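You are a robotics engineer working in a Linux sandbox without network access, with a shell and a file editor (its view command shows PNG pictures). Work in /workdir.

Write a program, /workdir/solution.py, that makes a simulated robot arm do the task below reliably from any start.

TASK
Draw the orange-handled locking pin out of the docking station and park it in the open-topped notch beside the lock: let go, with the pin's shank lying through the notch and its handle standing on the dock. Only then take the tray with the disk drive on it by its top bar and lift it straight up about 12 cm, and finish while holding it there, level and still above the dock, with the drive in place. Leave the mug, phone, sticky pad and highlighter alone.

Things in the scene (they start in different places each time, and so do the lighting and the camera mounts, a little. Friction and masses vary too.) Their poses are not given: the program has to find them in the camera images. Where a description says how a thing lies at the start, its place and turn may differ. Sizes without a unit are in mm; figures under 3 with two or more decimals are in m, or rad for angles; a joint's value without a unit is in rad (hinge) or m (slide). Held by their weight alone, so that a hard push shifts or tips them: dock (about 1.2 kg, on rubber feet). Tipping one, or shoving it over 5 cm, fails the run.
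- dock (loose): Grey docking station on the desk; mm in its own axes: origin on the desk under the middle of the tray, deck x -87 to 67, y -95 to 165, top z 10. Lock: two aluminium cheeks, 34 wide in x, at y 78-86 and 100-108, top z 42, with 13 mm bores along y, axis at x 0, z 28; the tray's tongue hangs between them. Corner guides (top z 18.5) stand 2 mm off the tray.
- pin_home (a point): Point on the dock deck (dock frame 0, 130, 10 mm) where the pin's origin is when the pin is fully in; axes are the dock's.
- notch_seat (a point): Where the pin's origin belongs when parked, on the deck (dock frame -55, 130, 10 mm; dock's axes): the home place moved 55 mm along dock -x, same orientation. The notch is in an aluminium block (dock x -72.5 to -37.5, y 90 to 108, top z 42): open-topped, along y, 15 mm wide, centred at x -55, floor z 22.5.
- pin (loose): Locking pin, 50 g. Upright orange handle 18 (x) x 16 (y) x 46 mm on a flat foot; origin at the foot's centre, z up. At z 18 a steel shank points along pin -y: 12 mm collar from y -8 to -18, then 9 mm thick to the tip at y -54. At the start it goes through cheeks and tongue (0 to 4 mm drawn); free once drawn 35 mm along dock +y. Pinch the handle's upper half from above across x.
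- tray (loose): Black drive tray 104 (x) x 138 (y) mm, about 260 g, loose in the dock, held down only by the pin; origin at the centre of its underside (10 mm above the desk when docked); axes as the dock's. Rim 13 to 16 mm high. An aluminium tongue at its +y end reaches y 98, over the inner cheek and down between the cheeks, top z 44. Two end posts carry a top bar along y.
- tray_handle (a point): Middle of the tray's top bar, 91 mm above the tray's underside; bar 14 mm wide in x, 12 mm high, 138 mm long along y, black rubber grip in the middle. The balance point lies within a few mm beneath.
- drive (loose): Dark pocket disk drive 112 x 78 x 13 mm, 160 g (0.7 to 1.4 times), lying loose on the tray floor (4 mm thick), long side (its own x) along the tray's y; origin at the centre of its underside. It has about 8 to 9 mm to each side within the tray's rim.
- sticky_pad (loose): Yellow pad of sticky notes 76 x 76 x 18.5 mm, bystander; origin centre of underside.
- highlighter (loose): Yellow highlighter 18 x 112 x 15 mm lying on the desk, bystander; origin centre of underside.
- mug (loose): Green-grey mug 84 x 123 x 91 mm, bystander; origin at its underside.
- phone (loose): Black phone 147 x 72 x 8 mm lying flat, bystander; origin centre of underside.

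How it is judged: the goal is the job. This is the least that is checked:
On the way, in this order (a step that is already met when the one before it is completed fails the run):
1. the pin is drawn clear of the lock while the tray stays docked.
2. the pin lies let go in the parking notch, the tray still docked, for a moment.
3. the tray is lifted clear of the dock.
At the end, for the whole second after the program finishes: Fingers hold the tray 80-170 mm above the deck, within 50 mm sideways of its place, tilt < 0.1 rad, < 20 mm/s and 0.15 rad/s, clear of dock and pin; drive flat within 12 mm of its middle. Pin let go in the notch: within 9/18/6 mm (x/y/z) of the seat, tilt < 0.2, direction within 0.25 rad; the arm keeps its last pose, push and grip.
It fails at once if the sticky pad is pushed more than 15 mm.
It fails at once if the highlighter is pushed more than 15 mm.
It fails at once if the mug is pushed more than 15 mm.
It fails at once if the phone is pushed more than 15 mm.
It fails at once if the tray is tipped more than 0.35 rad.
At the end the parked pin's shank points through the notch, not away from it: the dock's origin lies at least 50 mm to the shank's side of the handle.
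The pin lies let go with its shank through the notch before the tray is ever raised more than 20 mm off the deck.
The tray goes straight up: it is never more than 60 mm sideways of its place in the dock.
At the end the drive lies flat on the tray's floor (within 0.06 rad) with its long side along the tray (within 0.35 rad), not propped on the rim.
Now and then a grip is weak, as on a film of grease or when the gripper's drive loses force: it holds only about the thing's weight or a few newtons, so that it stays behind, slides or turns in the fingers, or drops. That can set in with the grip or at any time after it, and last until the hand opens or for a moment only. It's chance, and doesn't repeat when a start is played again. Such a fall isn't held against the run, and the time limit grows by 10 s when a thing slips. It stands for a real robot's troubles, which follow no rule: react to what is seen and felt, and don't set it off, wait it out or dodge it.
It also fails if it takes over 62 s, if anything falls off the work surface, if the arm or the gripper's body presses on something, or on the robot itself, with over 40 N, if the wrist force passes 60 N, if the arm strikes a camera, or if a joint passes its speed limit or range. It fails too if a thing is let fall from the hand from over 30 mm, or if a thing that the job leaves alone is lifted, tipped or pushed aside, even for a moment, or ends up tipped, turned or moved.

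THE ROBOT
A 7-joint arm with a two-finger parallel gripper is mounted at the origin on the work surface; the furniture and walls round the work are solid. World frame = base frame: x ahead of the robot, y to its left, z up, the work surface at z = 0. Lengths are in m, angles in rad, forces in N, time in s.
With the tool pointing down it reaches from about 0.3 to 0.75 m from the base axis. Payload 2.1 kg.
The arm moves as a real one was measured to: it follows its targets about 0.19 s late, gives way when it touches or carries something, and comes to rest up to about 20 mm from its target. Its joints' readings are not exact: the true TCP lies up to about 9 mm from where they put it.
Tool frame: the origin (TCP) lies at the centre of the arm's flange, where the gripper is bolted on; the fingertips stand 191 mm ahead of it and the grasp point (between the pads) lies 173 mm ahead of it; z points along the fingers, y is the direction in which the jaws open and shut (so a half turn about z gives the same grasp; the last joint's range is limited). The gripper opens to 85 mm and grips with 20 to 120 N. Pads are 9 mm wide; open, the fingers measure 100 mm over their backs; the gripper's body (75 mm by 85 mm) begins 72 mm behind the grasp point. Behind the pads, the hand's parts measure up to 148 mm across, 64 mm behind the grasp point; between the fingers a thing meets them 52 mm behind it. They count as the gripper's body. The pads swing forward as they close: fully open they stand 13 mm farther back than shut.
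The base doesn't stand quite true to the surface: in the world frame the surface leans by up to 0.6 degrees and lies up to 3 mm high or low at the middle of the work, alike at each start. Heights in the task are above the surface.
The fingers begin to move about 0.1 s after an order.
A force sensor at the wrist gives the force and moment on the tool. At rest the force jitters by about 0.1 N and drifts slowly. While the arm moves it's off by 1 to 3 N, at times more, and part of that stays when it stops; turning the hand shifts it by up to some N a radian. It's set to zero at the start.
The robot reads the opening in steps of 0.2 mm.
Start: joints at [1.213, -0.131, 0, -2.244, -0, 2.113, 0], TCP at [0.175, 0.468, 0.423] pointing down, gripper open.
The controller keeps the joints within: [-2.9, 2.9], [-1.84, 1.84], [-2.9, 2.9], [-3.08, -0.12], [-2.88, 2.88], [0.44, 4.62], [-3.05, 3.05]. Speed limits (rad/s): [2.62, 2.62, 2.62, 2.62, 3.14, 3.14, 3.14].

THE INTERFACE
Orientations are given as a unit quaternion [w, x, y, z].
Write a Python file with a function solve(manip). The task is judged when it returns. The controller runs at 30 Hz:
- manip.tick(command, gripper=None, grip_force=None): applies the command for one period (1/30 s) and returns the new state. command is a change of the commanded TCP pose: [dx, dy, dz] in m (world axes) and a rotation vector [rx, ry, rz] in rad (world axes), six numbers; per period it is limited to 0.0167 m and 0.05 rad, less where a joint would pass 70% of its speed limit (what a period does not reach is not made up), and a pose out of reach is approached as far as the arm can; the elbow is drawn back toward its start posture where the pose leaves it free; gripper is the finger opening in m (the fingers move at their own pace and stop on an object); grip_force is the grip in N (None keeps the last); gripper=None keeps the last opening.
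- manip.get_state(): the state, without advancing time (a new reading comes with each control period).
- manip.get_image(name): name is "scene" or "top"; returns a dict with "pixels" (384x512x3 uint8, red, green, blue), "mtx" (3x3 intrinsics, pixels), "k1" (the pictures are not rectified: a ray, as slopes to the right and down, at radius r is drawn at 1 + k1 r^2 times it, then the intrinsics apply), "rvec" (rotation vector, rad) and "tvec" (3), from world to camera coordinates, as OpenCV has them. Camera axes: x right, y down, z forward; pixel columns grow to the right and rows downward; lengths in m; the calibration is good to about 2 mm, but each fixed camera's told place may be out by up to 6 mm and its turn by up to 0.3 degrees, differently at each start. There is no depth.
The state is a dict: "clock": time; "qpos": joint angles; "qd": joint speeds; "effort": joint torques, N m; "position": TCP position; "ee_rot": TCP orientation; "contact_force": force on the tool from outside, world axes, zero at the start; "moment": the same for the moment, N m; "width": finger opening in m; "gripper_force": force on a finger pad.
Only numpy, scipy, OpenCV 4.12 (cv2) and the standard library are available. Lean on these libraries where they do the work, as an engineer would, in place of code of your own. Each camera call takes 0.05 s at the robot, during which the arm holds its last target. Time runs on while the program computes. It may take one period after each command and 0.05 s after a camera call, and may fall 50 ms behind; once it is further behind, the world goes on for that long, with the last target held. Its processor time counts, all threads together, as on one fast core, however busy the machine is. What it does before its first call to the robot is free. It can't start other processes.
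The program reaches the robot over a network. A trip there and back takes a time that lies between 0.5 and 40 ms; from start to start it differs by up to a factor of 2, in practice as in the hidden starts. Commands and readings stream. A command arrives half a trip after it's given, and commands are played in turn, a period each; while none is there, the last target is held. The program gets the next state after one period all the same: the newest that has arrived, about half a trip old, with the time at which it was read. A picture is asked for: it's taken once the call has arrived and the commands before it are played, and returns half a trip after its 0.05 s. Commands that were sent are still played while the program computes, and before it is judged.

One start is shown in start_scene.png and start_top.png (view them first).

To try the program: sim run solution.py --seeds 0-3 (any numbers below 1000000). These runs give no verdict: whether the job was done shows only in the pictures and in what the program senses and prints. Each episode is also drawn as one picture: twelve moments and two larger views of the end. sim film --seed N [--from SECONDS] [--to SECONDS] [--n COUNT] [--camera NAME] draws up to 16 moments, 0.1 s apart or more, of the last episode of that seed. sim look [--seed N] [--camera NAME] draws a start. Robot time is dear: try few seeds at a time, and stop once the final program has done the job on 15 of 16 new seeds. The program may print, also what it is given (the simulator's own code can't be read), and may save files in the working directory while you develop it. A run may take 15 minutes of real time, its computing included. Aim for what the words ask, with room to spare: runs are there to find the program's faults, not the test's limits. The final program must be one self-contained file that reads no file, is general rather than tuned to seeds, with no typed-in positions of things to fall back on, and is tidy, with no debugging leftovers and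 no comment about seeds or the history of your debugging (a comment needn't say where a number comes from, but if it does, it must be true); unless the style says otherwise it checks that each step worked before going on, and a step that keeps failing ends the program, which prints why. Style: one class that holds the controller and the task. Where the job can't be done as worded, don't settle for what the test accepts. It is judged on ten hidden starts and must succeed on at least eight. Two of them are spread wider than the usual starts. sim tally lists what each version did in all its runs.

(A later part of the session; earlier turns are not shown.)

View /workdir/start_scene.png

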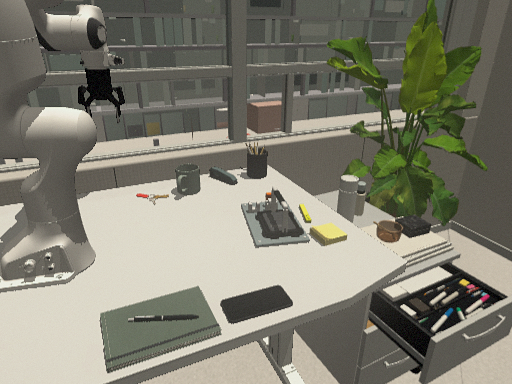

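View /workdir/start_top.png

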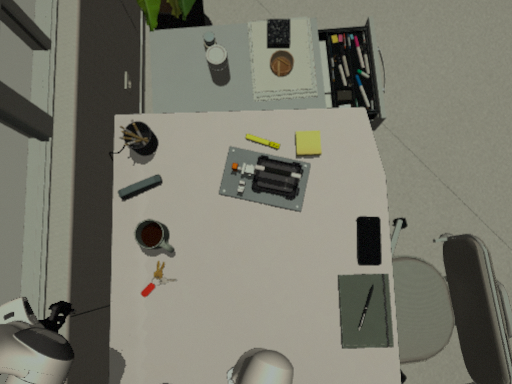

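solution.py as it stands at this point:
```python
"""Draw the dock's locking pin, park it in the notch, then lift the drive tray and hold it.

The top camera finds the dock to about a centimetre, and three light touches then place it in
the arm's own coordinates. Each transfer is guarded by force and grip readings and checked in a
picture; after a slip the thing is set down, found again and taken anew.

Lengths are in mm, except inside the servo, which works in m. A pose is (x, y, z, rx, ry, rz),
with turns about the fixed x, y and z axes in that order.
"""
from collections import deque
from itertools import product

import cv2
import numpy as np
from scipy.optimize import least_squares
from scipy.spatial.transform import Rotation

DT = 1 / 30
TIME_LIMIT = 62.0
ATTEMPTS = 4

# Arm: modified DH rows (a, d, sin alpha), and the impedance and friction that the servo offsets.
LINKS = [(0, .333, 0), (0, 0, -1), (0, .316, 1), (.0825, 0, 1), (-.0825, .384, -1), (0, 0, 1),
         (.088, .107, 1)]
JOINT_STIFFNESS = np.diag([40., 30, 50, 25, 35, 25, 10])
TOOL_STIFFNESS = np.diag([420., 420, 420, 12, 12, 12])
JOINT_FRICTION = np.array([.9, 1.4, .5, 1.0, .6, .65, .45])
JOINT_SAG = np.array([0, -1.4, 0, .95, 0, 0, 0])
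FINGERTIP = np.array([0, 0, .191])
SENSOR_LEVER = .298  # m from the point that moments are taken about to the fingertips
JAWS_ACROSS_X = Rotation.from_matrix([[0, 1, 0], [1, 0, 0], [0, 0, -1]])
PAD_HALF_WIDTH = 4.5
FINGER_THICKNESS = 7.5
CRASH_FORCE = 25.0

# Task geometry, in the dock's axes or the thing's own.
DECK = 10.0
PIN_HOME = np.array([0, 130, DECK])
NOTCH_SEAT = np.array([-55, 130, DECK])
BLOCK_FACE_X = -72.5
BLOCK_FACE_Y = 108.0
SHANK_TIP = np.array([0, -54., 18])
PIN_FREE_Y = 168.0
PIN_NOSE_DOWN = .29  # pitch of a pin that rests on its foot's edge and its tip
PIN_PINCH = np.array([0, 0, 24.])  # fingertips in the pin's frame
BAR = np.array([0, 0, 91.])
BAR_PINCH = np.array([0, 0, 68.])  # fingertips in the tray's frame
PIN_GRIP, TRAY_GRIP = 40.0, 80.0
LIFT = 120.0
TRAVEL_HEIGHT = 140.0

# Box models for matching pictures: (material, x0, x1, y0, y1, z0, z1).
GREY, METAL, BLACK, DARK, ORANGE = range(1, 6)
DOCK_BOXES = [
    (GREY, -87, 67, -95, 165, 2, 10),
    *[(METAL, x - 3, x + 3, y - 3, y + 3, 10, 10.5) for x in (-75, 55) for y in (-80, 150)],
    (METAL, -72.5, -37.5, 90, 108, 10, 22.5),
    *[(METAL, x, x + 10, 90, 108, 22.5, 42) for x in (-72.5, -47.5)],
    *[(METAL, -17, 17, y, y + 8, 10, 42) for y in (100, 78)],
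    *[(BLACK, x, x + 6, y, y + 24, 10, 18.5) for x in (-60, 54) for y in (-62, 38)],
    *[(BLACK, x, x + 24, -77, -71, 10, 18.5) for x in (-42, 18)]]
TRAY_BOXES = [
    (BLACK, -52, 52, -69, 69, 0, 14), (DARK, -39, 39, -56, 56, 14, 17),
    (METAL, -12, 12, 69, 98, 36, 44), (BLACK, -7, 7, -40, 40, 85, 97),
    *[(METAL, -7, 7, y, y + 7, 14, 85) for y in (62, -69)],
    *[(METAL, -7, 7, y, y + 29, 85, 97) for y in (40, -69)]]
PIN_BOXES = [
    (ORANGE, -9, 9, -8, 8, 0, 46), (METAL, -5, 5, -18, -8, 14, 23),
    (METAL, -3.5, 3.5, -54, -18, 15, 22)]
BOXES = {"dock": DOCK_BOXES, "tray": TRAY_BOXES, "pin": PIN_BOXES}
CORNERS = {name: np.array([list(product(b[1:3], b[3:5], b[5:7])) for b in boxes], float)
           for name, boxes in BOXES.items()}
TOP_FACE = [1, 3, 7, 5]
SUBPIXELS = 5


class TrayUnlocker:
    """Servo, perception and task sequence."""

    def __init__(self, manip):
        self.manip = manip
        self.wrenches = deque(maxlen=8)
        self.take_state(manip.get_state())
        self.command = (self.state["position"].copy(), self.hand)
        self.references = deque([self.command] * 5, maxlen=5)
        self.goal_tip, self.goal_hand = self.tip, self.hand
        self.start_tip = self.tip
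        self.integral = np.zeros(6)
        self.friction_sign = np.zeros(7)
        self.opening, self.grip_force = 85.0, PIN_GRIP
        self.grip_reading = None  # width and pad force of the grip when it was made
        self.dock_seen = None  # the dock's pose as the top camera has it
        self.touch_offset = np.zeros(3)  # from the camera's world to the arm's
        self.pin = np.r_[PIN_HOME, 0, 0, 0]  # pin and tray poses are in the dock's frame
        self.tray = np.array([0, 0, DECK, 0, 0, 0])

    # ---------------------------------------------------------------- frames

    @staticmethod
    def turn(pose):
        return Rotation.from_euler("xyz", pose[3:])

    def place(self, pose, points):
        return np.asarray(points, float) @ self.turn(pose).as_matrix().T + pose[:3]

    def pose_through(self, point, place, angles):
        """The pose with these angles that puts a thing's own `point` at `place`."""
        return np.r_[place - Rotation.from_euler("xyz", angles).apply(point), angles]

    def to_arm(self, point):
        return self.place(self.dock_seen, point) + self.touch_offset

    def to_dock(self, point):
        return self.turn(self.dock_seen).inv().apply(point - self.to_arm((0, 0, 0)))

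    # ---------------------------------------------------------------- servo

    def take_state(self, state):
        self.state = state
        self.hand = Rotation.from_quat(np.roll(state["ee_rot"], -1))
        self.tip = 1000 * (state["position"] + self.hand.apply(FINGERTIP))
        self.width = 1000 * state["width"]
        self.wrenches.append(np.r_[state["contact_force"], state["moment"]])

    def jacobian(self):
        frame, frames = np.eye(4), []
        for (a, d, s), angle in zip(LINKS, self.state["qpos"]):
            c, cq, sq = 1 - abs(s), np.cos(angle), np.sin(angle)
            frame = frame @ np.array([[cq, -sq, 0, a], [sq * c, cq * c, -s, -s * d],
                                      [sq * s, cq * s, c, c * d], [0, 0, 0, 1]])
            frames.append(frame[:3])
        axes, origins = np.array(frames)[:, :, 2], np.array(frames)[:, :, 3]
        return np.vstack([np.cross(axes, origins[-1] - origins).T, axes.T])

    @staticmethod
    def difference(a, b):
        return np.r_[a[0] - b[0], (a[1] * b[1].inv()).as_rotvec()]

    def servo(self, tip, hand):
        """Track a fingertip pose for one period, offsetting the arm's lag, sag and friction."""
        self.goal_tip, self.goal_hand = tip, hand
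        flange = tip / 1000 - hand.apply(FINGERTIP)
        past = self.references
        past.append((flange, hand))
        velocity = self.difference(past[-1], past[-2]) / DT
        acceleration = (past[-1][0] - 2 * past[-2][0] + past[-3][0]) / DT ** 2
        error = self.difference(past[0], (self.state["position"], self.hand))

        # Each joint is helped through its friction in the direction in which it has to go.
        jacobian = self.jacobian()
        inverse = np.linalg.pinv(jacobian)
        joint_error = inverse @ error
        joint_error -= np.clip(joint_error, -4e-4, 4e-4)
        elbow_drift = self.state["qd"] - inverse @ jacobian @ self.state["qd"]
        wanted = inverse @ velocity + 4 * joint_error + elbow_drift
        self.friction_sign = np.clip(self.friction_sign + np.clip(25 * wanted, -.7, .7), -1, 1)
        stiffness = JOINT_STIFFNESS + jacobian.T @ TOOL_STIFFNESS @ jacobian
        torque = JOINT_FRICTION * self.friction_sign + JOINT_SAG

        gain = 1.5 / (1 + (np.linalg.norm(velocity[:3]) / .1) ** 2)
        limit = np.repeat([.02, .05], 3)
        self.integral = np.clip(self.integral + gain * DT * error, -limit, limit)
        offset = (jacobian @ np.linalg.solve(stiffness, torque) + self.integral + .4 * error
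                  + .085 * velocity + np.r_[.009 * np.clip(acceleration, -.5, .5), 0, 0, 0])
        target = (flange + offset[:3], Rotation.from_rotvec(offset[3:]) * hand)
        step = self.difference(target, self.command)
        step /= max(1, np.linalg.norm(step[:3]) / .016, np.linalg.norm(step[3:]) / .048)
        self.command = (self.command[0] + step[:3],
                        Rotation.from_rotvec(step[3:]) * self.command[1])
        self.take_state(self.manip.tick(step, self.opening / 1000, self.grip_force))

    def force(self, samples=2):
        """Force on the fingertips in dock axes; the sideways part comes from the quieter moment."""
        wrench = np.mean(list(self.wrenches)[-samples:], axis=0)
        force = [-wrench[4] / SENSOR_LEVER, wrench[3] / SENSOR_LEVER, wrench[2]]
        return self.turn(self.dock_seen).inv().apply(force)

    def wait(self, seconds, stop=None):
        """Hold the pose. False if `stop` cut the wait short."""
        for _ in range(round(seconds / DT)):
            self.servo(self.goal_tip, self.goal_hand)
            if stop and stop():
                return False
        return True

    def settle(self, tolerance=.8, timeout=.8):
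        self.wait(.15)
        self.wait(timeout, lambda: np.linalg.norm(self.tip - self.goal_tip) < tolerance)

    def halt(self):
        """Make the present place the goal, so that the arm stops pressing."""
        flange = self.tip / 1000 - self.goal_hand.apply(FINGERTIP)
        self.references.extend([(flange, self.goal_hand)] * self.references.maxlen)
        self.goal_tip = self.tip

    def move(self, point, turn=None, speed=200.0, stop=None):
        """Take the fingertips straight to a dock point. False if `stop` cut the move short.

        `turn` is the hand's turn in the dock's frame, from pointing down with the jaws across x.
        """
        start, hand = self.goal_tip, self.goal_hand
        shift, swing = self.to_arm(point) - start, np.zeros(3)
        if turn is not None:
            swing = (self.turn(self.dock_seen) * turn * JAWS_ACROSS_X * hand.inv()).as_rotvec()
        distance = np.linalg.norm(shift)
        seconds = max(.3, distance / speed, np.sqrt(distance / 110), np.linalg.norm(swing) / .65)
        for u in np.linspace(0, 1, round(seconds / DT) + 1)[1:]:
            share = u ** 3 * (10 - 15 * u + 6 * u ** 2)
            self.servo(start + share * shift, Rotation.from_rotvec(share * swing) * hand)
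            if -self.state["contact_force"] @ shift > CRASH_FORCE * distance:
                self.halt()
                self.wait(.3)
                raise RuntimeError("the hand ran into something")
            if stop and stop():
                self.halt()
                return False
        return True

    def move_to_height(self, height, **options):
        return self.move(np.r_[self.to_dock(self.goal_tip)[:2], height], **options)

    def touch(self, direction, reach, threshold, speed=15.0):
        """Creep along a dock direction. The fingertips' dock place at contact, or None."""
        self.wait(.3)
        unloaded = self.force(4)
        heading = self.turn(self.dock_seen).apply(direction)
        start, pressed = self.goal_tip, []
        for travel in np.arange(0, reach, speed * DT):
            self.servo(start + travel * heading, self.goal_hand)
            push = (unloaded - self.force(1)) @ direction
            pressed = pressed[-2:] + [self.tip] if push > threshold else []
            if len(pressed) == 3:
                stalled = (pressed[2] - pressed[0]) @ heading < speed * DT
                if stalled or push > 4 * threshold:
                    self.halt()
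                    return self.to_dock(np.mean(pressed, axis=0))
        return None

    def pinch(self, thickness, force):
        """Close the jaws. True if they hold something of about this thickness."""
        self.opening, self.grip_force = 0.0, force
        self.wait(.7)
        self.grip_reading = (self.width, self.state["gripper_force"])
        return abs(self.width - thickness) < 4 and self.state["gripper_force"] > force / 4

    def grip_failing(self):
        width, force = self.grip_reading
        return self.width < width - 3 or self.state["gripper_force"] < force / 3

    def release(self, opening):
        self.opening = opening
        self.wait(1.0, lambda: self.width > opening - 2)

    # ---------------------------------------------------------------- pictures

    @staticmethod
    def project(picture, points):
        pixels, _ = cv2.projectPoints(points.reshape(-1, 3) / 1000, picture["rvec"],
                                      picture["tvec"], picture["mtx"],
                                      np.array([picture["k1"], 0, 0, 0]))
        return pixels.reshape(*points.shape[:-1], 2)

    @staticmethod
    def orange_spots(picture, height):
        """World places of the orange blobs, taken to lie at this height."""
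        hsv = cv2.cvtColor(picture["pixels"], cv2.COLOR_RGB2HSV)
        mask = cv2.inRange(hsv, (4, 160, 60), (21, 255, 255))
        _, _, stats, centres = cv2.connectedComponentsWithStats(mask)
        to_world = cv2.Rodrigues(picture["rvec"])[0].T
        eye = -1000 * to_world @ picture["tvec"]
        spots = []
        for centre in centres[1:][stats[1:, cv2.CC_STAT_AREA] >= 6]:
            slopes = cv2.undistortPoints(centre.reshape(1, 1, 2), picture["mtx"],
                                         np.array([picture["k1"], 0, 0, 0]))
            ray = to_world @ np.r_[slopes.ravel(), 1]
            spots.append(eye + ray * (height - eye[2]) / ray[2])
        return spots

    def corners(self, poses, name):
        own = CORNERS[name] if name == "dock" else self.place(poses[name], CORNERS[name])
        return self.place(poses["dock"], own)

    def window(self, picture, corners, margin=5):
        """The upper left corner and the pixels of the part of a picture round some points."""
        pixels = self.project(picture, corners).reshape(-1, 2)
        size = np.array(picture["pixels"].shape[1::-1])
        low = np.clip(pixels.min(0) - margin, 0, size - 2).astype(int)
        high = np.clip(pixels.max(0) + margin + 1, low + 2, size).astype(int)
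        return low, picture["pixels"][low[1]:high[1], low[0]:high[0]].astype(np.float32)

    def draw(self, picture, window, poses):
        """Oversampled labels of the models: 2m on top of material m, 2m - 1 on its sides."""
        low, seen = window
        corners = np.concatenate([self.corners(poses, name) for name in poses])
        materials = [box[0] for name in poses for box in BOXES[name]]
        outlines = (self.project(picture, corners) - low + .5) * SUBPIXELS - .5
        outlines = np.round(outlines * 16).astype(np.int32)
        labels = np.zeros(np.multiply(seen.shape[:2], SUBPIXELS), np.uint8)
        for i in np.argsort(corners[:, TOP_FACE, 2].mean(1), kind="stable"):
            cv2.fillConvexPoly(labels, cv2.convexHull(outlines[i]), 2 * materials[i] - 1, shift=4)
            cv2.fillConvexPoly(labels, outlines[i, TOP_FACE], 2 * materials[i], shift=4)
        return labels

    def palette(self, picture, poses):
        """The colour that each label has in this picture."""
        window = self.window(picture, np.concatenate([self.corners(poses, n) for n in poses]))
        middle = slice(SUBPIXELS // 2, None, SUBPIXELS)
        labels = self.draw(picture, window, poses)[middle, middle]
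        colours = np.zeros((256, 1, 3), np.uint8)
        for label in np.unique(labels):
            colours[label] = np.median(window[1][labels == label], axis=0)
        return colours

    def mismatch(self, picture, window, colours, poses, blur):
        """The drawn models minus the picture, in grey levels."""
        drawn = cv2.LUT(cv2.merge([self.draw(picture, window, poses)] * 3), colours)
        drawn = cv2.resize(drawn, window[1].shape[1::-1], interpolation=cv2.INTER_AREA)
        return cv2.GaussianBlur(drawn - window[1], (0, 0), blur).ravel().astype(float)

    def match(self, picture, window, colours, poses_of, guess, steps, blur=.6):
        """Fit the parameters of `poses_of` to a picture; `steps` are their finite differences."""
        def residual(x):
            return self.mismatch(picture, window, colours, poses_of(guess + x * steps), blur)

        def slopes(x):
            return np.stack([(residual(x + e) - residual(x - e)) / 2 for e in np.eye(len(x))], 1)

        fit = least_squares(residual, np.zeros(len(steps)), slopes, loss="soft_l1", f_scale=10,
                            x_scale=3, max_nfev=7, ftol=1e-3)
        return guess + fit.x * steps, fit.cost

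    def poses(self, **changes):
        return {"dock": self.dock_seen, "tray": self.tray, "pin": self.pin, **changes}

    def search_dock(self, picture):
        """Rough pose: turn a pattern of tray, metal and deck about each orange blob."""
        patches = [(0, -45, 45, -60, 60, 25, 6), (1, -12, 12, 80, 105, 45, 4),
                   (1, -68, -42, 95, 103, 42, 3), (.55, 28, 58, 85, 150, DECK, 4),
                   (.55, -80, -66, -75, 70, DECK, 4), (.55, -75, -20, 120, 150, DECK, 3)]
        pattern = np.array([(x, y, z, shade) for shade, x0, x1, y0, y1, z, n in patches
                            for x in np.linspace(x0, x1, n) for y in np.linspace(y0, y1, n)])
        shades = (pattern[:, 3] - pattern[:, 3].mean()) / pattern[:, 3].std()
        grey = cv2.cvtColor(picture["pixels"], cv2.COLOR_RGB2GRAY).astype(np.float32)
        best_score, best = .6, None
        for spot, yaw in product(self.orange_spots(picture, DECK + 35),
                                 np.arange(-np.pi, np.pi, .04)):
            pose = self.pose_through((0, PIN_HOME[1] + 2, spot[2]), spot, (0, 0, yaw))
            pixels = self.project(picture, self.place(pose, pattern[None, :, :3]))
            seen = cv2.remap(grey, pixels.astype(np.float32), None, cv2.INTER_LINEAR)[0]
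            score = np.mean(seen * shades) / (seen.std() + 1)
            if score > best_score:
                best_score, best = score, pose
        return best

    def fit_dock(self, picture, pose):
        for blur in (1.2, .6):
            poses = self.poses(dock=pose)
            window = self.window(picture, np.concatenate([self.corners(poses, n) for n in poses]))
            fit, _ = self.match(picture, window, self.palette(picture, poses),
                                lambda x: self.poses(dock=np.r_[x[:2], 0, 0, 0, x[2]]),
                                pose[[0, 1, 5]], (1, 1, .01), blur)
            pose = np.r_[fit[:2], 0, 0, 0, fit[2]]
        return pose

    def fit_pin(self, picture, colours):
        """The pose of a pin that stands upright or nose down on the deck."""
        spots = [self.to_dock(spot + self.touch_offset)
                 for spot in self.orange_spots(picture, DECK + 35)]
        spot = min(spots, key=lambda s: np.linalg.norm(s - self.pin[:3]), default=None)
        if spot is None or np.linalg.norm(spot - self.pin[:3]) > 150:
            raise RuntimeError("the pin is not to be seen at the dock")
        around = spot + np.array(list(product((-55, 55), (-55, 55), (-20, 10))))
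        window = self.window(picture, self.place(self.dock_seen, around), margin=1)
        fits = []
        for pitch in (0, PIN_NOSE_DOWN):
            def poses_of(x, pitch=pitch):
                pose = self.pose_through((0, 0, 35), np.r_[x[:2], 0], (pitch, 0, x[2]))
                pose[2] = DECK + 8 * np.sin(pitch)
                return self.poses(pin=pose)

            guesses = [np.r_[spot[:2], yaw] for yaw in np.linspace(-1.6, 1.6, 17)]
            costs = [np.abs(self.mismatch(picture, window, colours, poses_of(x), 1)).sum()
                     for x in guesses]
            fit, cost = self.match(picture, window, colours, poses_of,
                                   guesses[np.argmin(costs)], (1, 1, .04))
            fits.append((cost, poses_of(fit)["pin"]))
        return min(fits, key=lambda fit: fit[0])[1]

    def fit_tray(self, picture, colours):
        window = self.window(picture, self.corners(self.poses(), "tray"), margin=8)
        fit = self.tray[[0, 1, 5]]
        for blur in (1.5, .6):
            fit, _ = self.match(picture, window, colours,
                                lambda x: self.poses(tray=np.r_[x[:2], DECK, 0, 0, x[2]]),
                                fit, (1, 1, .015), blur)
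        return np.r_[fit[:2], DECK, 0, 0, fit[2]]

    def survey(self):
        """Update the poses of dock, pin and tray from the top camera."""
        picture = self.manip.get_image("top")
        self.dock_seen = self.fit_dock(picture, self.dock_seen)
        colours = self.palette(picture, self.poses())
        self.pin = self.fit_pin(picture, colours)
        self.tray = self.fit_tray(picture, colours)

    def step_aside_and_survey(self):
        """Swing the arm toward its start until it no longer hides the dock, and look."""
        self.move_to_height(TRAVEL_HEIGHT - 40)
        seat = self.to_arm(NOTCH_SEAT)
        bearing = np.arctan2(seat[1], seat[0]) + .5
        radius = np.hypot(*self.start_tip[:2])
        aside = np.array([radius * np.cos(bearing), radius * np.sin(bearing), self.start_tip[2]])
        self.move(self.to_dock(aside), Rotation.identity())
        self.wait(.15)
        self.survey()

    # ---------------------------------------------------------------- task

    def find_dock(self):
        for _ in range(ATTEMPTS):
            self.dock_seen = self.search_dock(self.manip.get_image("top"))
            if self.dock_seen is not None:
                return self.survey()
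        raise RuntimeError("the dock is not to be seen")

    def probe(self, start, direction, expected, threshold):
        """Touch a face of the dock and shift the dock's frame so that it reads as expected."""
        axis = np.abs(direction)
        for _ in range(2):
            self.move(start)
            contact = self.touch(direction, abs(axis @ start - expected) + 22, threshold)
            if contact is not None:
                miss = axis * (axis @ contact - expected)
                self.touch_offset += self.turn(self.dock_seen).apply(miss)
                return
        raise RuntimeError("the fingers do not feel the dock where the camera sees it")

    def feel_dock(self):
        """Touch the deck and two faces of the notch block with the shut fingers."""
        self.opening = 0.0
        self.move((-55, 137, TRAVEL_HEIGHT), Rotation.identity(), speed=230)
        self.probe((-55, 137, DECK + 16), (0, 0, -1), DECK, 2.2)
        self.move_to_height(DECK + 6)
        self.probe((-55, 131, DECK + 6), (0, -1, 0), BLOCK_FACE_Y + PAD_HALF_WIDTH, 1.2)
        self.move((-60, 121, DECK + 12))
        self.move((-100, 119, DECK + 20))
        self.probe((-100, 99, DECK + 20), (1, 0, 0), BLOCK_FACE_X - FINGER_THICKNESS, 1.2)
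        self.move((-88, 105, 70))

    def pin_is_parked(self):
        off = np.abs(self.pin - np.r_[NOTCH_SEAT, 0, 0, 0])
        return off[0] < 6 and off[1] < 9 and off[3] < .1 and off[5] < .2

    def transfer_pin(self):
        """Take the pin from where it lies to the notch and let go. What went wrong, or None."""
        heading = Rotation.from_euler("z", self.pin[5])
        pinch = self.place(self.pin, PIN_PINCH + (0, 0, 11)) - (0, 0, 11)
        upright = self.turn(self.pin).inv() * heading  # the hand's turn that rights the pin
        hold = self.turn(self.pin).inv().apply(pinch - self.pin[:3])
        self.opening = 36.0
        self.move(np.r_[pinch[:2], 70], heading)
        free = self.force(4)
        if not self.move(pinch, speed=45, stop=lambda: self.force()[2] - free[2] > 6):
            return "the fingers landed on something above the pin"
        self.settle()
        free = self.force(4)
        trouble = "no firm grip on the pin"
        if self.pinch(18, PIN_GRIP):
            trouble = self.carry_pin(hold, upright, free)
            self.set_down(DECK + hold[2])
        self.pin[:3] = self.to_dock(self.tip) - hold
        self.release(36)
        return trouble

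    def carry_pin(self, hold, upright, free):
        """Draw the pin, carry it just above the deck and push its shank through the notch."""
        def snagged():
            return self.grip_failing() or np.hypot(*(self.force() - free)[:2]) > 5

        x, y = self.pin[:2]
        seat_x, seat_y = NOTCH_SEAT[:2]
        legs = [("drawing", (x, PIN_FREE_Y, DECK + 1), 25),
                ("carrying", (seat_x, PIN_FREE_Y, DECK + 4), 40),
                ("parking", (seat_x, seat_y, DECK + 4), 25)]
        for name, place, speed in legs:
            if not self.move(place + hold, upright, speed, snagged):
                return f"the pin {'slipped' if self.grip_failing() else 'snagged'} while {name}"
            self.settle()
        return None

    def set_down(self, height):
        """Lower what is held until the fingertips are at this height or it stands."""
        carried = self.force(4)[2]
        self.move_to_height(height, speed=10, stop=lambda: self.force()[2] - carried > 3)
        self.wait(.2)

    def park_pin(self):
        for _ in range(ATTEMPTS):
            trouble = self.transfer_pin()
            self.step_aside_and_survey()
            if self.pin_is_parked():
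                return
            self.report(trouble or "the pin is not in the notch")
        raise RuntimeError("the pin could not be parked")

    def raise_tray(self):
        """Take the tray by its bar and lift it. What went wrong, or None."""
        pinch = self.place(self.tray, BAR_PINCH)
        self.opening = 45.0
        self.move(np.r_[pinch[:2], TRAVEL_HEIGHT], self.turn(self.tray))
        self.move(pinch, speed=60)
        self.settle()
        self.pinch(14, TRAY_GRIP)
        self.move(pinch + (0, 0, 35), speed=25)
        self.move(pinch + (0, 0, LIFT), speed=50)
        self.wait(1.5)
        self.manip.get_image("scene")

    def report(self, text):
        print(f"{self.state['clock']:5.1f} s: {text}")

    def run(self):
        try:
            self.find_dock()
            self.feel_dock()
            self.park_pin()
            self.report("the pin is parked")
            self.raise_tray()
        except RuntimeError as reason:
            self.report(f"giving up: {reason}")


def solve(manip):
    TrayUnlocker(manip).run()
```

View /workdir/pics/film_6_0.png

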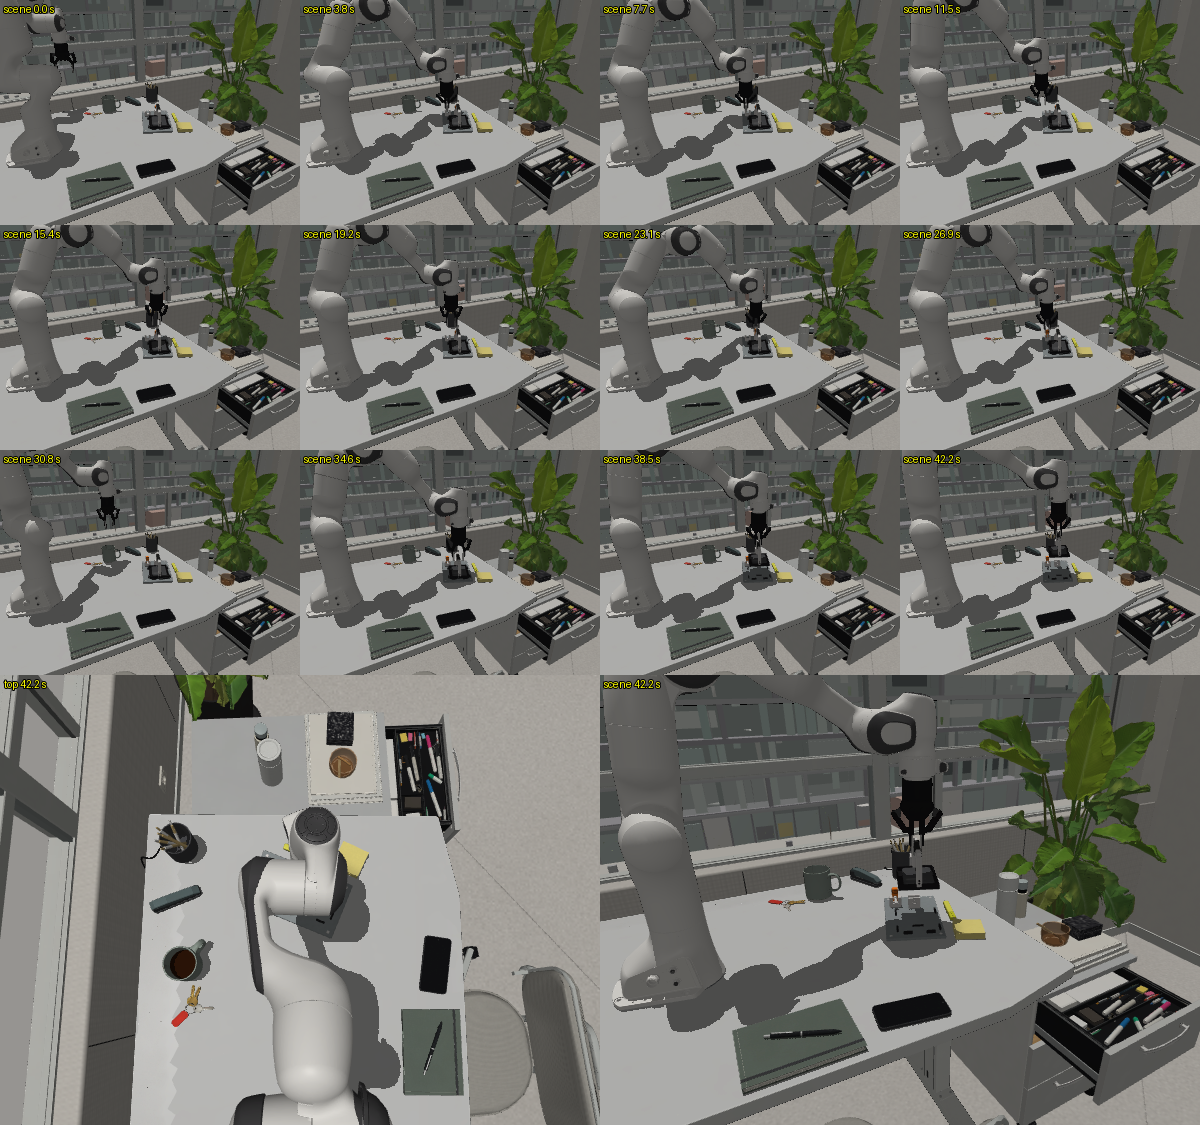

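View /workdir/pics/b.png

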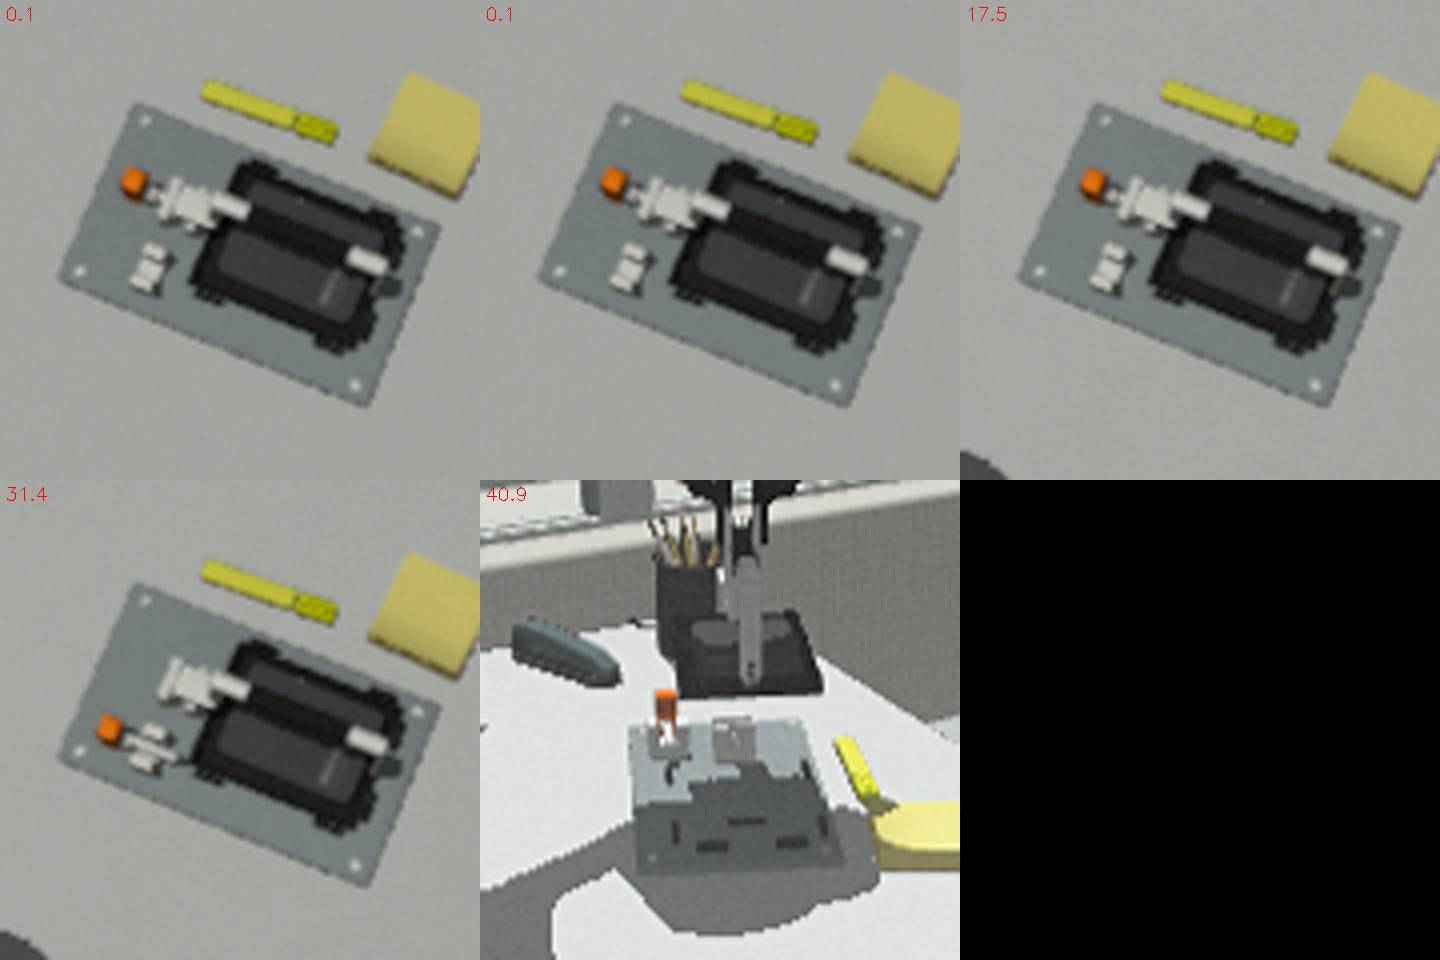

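```bash
cd /workdir; cat > ed.py <<'E'
s=open('solution.py').read()
def rep(a,b):
    global s
    assert s.count(a)==1,a
    s=s.replace(a,b)
def between(a,b,new):
    global s
    i=s.index(a);j=s.index(b,i);s=s[:i]+new+s[j:]
def save(): open('solution.py','w').write(s)
E
cat > e1.py <<'E'
from ed import *
rep("TIME_LIMIT = 62.0\n","")
rep("SHANK_TIP = np.array([0, -54., 18])\nPIN_FREE_Y = 168.0\n","PIN_FREE_Y = 168.0  # the tip is clear of lock and notch, the foot still partly over the deck\nPIN_ENTERED_Y = 157.0  # the tip is well inside the notch\n")
rep("TRAVEL_HEIGHT = 140.0\n","LOCK_CLEARANCE = 36.0  # lift that takes the tongue out from between the cheeks\nTRAY_WEIGHT = 2.5  # N, empty\nTRAVEL_HEIGHT = 140.0\n")
between("    def pinch(","    def grip_failing",'''    def pinch(self, thickness, force):
        """Close the jaws, again if the grip is weak. True if they hold a thing this thick."""
        opening = self.opening
        for _ in range(2):
            self.opening, self.grip_force = 0.0, force
            self.wait(.8, lambda: self.state["gripper_force"] > .8 * force)
            self.wait(.15)
            self.grip_reading = (self.width, self.state["gripper_force"])
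            if abs(self.width - thickness) > 6:
                return False
            if self.state["gripper_force"] > force / 2:
                return True
            self.release(opening)
        return False

    def hand_empty(self):
        return self.width < self.grip_reading[0] - 3

''')
between("    def grip_failing","    def release",'''    def grip_failing(self):
        return self.hand_empty() or self.state["gripper_force"] < self.grip_reading[1] / 3

''')
between("    def mismatch(","        def slopes",'''    def mismatch(self, picture, window, colours, poses, blur, backdrop=None):
        """The drawn models, on a plain ground or on a backdrop, minus the picture."""
        labels, size = self.draw(picture, window, poses), window[1].shape[1::-1]
        drawn = cv2.LUT(cv2.merge([labels] * 3), colours)
        drawn = cv2.resize(drawn, size, interpolation=cv2.INTER_AREA)
        if backdrop is not None:
            bare = cv2.resize(np.float32(labels == 0), size, interpolation=cv2.INTER_AREA)
            drawn = drawn + bare[..., None] * (backdrop - colours[0])
        return cv2.GaussianBlur(drawn - window[1], (0, 0), blur).ravel().astype(float)

    def match(self, picture, window, colours, poses_of, guess, steps, blur=.6, backdrop=None):
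        """Fit the parameters of `poses_of` to a picture; `steps` are their finite differences."""
        def residual(x):
            poses = poses_of(guess + x * steps)
            return self.mismatch(picture, window, colours, poses, blur, backdrop)

''')
between("    def fit_tray(","    def survey",'''    def fit_tray(self, picture, colours):
        """The pose of a tray that is docked, or propped on the dock with a corner on the deck."""
        def poses_of(x):
            height = DECK + np.abs(np.sin(x[2:4])) @ (69, 52)
            return self.poses(tray=np.r_[x[:2], height, x[2:]])

        window = self.window(picture, self.corners(self.poses(), "tray"), margin=10)
        fit = np.delete(self.tray, 2)
        for blur in (2, .6):
            fit, _ = self.match(picture, window, colours, poses_of, fit,
                                (1, 1, .015, .015, .015), blur)
        return poses_of(fit)["tray"]

    def fit_held_tray(self, backdrop, dock):
        """How far the held tray has slid down in the fingers, and its pitch about their axis.

        `backdrop` is a scene picture without the hand, `dock` the dock's pose in that picture.
        """
        bar = self.to_dock(self.tip) + BAR - BAR_PINCH

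        def poses_of(x):
            place = bar + (x[2], 0, -x[0])
            return {"dock": dock, "tray": self.pose_through(BAR, place, (x[1], 0, 0))}

        picture, fit = self.manip.get_image("scene"), np.zeros(3)
        corners = self.corners(poses_of(fit), "tray")
        window, behind = self.window(picture, corners), self.window(backdrop, corners)[1]
        for blur in (1.5, .6):
            fit, _ = self.match(picture, window, self.palette(picture, poses_of(fit)), poses_of,
                                fit, (1, .015, 1), blur, behind)
        return fit[:2]

''')
between("        self.probe((-55, 137, DECK + 16)","        self.move((-60",'''        self.probe((-55, 137, DECK + 19), (0, 0, -1), DECK, 2.2)
        self.probe((-55, 135, DECK + 7), (0, -1, 0), BLOCK_FACE_Y + PAD_HALF_WIDTH, 1.2)
''')
between("    def transfer_pin(","    def park_pin",'''    def reach_for(self, pinch, turn, opening, height):
        """Bring the open fingers down round a thing. False if they land on something."""
        self.opening = opening
        self.move(np.r_[pinch[:2], height], turn)
        self.wait(.1)
        free = self.force(8)[2]
        if not self.move(pinch, speed=50, stop=lambda: self.force()[2] - free > 7):
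            return False
        self.settle()
        return True

    def transfer_pin(self):
        """Take the pin from where it lies to the notch and let go. What went wrong, or None."""
        # The jaws square up a pin that is only a little askew.
        turn = self.turn(np.where(np.abs(self.pin) < .15, 0, self.pin))
        pinch = self.place(self.pin, PIN_PINCH)
        if not self.reach_for(pinch, turn, 36, 72):
            return "the fingers landed on something beside the pin"
        trouble, free = "no firm grip on the pin", self.force(4)
        if self.pinch(18, PIN_GRIP):
            hold = PIN_PINCH + (self.to_dock(self.tip) - pinch) * (0, 1, 1)
            trouble = self.carry_pin(hold, free)
            if not self.hand_empty():
                self.move_to_height(DECK + hold[2], speed=8,
                                    stop=lambda: self.force()[2] - free[2] > 3)
                self.wait(.2)
            self.pin = np.r_[self.to_dock(self.tip)[:2], DECK, 0, 0, 0]
        self.release(36)
        return trouble

    def carry_pin(self, hold, free):
        """Draw the pin, carry it just above the deck and push its shank through the notch.

        `hold` is the fingertips' place on the pin, `free` the force reading without it.
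        """
        def snagged():
            force = self.force(3) - free
            at_mouth = leg == "parking" and self.to_dock(self.tip)[1] > PIN_ENTERED_Y
            return self.grip_failing() or np.hypot(*force[:2]) > 6 or (at_mouth and force[1] > .7)

        x, y = self.pin[:2]
        seat_x, seat_y = NOTCH_SEAT[:2]
        legs = [("drawing", (x, PIN_FREE_Y, DECK + 1), 28),
                ("carrying", (seat_x, PIN_FREE_Y, DECK + 4), 45),
                ("parking", (seat_x, seat_y, DECK + 4), 25)]
        in_notch = abs(x - seat_x) < 6 and y < PIN_ENTERED_Y
        for leg, place, speed in legs[2:] if in_notch else legs:
            self.settle()
            if not self.move(place + hold, Rotation.identity(), speed, snagged):
                return f"the pin {'slipped' if self.grip_failing() else 'snagged'} while {leg}"
        return None

''')
between("    def raise_tray(","    def report",'''    def raise_tray(self):
        """Lift the pinched tray straight up, slowly at first. What went wrong, or None."""
        def snagged():
            force = self.force(3) - self.empty_force
            return self.grip_failing() or force[2] < -13 or np.hypot(*force[:2]) > 9

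        clear = np.r_[self.to_dock(self.goal_tip)[:2], self.tray[2] + LOCK_CLEARANCE]
        for place, speed in ((clear, 28), ((0, 0, DECK + LIFT), 55)):
            if not self.move(place + BAR_PINCH, Rotation.identity(), speed, snagged):
                return f"the tray {'slipped' if self.grip_failing() else 'snagged'} on the way up"
        return None

    def check_hold(self, backdrop, dock):
        """Is the tray hanging level and still, with its load? What is wrong, or None."""
        views = []
        for _ in range(2):
            if not self.wait(.5, self.grip_failing):
                return "the tray slipped while held"
            views.append(self.fit_held_tray(backdrop, dock))
        if not self.wait(.3, self.grip_failing):
            return "the tray slipped while held"
        (slid_before, _), (slid, pitch) = views
        weight = self.empty_force[2] - self.force(8)[2]
        self.report(f"the tray weighs {weight:.1f} N and is seen {LIFT - slid:.0f} mm up, "
                    f"tilted {abs(pitch):.2f} rad")
        if slid > 15 or slid - slid_before > 2:
            return "the tray is sliding out of the fingers"
        if abs(pitch) > .07:
            return "the tray has turned in the fingers"
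        if weight < TRAY_WEIGHT:
            return "the load is too light for tray and drive"
        return None

    def put_tray_back(self):
        """Lower the tray, if it is still in the hand, until the dock bears it, and let go."""
        def landed_or_lost():
            return self.hand_empty() or self.force(3)[2] - self.empty_force[2] > 1

        docked = DECK + BAR_PINCH[2]
        for height, speed in ((docked + LOCK_CLEARANCE, 80), (docked - 1, 30)):
            if self.to_dock(self.tip)[2] > height:
                if not self.move_to_height(height, speed=speed, stop=landed_or_lost):
                    break
        self.wait(.15)
        self.release(45)

    def lift_tray(self):
        for _ in range(ATTEMPTS):
            backdrop = self.manip.get_image("scene")
            dock = self.fit_dock(backdrop, self.dock_seen)
            pinch = self.place(self.tray, BAR_PINCH)
            trouble = "the fingers landed on something beside the bar"
            if self.reach_for(pinch, self.turn(self.tray), 45, TRAVEL_HEIGHT):
                trouble, self.empty_force = "no firm grip on the bar", self.force(6)
                if self.pinch(14, TRAY_GRIP):
                    trouble = self.raise_tray() or self.check_hold(backdrop, dock)
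                    if not trouble:
                        return
                    self.put_tray_back()
                self.release(45)
            self.report(trouble)
            self.step_aside_and_survey(TRAVEL_HEIGHT)
            if not self.pin_is_parked():
                self.report("the pin has left its seat")
                self.park_pin()
        raise RuntimeError("the tray could not be lifted and held")

''')
rep("        self.wait(.15)\n        self.release(45)\n","        self.wait(.15)\n")
rep("            self.raise_tray()\n        except","            self.lift_tray()\n            self.report(\"done: holding the tray above the dock\")\n        except")
rep("def step_aside_and_survey(self):","def step_aside_and_survey(self, clear_height):")
rep("self.move_to_height(TRAVEL_HEIGHT - 40)","self.move_to_height(max(clear_height, self.to_dock(self.goal_tip)[2]))")
rep("self.step_aside_and_survey()","self.step_aside_and_survey(100)")
rep("        self.dock_seen = None","        self.empty_force = None  # force reading before the tray was taken\n        self.dock_seen = None")
rep("def settle(self, tolerance=.8, timeout=.8)","def settle(self, tolerance=1.0, timeout=.6)")
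save()
E
python3 e1.py
python3 - <<'E'
s=open('/workdir/dev_tail.py').read()
s=s.replace("#HOOK","""    def fit_held_tray(s,*a):
        r=super().fit_held_tray(*a); print('held %.1f %.3f'%tuple(r), s.to_dock(s.tip)); return r
#HOOK""")
open('/workdir/dev_tail.py','w').write(s)
E
cat solution.py dev_tail.py > dev.py; sim run dev.py --seeds 1-4
```

```text
seed 1: ran (48.27 s, 1.18 s of it while the program computed)
  peaks (forces smoothed over 0.04 s; joint_speed as a share of its limit): {'wrist_N': 9.11, 'joint_speed': 0.67}
  printed:
    0.0 survey dock [567.29  37.48] 0.357 pin [ -2.89 139.93  12.29   0.29   0.     0.17] tray [-0.14  0.57 11.19  0.02 -0.    0.  ] cpu 0.28
    offset [ 9.27 -4.13  3.28]
    22.0 survey dock [567.29  37.48] 0.357 pin [-58.85 166.6   12.29   0.29   0.     0.07] tray [-0.18  0.74 11.26  0.02 -0.    0.  ] cpu 0.28
     22.0 s: the pin snagged while parking
    31.2 survey dock [567.2   37.53] 0.359 pin [-58.84 181.82  12.29   0.29   0.     0.06] tray [-0.26  0.56 10.8   0.01  0.    0.  ] cpu 0.27
     31.2 s: the pin snagged while parking
    38.8 survey dock [568.41  34.69] 0.369 pin [-63.61 181.13  12.29   0.29   0.     0.1 ] tray [-0.13  0.67 10.71  0.01 -0.    0.  ] cpu 0.29
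     38.8 s: the pin snagged while drawing
    46.7 survey dock [568.84  33.99] 0.373 pin [-64.16 181.33  12.29   0.29   0.     0.09] tray [-0.26  0.9  11.1   0.02 -0.    0.  ] cpu 0.28
     46.7 s: the pin snagged while drawing
     46.7 s: giving up: the pin could not be parked
    /workdir/data/r_17881854.pkl
seed 2: ran (42.4 s, 0.81 s of it while the program computed)
  peaks (forces smoothed over 0.04 s; joint_speed as a share of its limit): {'wrist_N': 8.58, 'joint_speed': 0.31}
  printed:
    0.0 survey dock [554.26 -74.16] -0.329 pin [ -0.32 131.95  10.     0.     0.    -0.16] tray [ 0.17 -0.01 10.4   0.   -0.01  0.  ] cpu 0.24
    offset [2.15 1.53 3.78]
    22.1 survey dock [554.22 -74.4 ] -0.329 pin [-54.47 161.3   10.     0.     0.     0.16] tray [ 0.08  0.1  10.38  0.   -0.01  0.  ] cpu 0.29
     22.1 s: the pin snagged while parking
    32.2 survey dock [554.23 -74.17] -0.329 pin [-53.83 130.33  10.     0.     0.    -0.03] tray [ 0.04 -0.   10.46 -0.   -0.01 -0.  ] cpu 0.27
     32.2 s: the pin is parked
    held -1.4 0.004 [ -0.7   -0.11 197.77]
    held -1.5 0.001 [ -0.45  -0.12 197.94]
     41.1 s: the tray weighs 5.1 N and is seen 121 mm up, tilted 0.00 rad
     41.1 s: done: holding the tray above the dock
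    /workdir/data/r_17868157.pkl
seed 3: ran (49.38 s, 1.02 s of it while the program computed)
  peaks (forces smoothed over 0.04 s; joint_speed as a share of its limit): {'wrist_N': 10.78, 'joint_speed': 0.38}
  printed:
    0.0 survey dock [483.35 -57.16] 0.067 pin [ -0.2  130.    10.     0.     0.     0.01] tray [-0.09 -0.4  10.32 -0.   -0.01 -0.  ] cpu 0.24
    offset [5.27 8.9  2.31]
    23.4 survey dock [483.43 -57.03] 0.07 pin [-54.2  129.46  10.     0.     0.    -0.37] tray [-0.14 -0.37 10.28  0.   -0.   -0.  ] cpu 0.26
     23.4 s: the pin is not in the notch
    31.4 survey dock [483.42 -56.92] 0.07 pin [-60.74 127.23  10.     0.     0.     0.24] tray [-0.14 -0.49 10.26  0.   -0.   -0.  ] cpu 0.27
     31.4 s: the pin is not in the notch
    39.3 survey dock [483.34 -56.72] 0.069 pin [-55.18 130.69  10.     0.     0.    -0.04] tray [-0.06 -0.68 10.35  0.   -0.01 -0.  ] cpu 0.27
     39.3 s: the pin is parked
    held 0.5 -0.008 [ -0.79   0.1  197.63]
    held 0.6 -0.011 [  0.67  -0.28 198.52]
     48.1 s: the tray weighs 5.0 N and is seen 119 mm up, tilted 0.01 rad
     48.1 s: done: holding the tray above the dock
    /workdir/data/r_17872867.pkl
seed 4: ran (34.25 s, 0.57 s of it while the program computed)
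  peaks (forces smoothed over 0.04 s; joint_speed as a share of its limit): {'wrist_N': 8.06, 'joint_speed': 0.3}
  printed:
    0.0 survey dock [591.02  -9.21] -0.342 pin [ -0.74 130.79  10.     0.     0.     0.06] tray [-0.22 -0.16 10.23  0.    0.   -0.  ] cpu 0.31
    offset [13.77  1.31  4.62]
    24.2 survey dock [591.05  -9.2 ] -0.342 pin [-54.67 130.21  10.     0.     0.     0.01] tray [-0.35 -0.14 10.37  0.    0.   -0.  ] cpu 0.32
     24.2 s: the pin is parked
    held -2.5 -0.001 [ -0.49  -0.14 197.73]
    held -2.4 -0.001 [ -0.36  -0.12 197.84]
     32.9 s: the tray weighs 4.9 N and is seen 122 mm up, tilted 0.00 rad
     32.9 s: done: holding the tray above the dock
    /workdir/data/r_17859405.pkl
seed 1 drawn, picture: /workdir/pics/film_10_1.png
seed 2 drawn, picture: /workdir/pics/film_10_2.png
seed 3 drawn, picture: /workdir/pics/film_10_3.png
seed 4 drawn, picture: /workdir/pics/film_10_4.png
4 run
```

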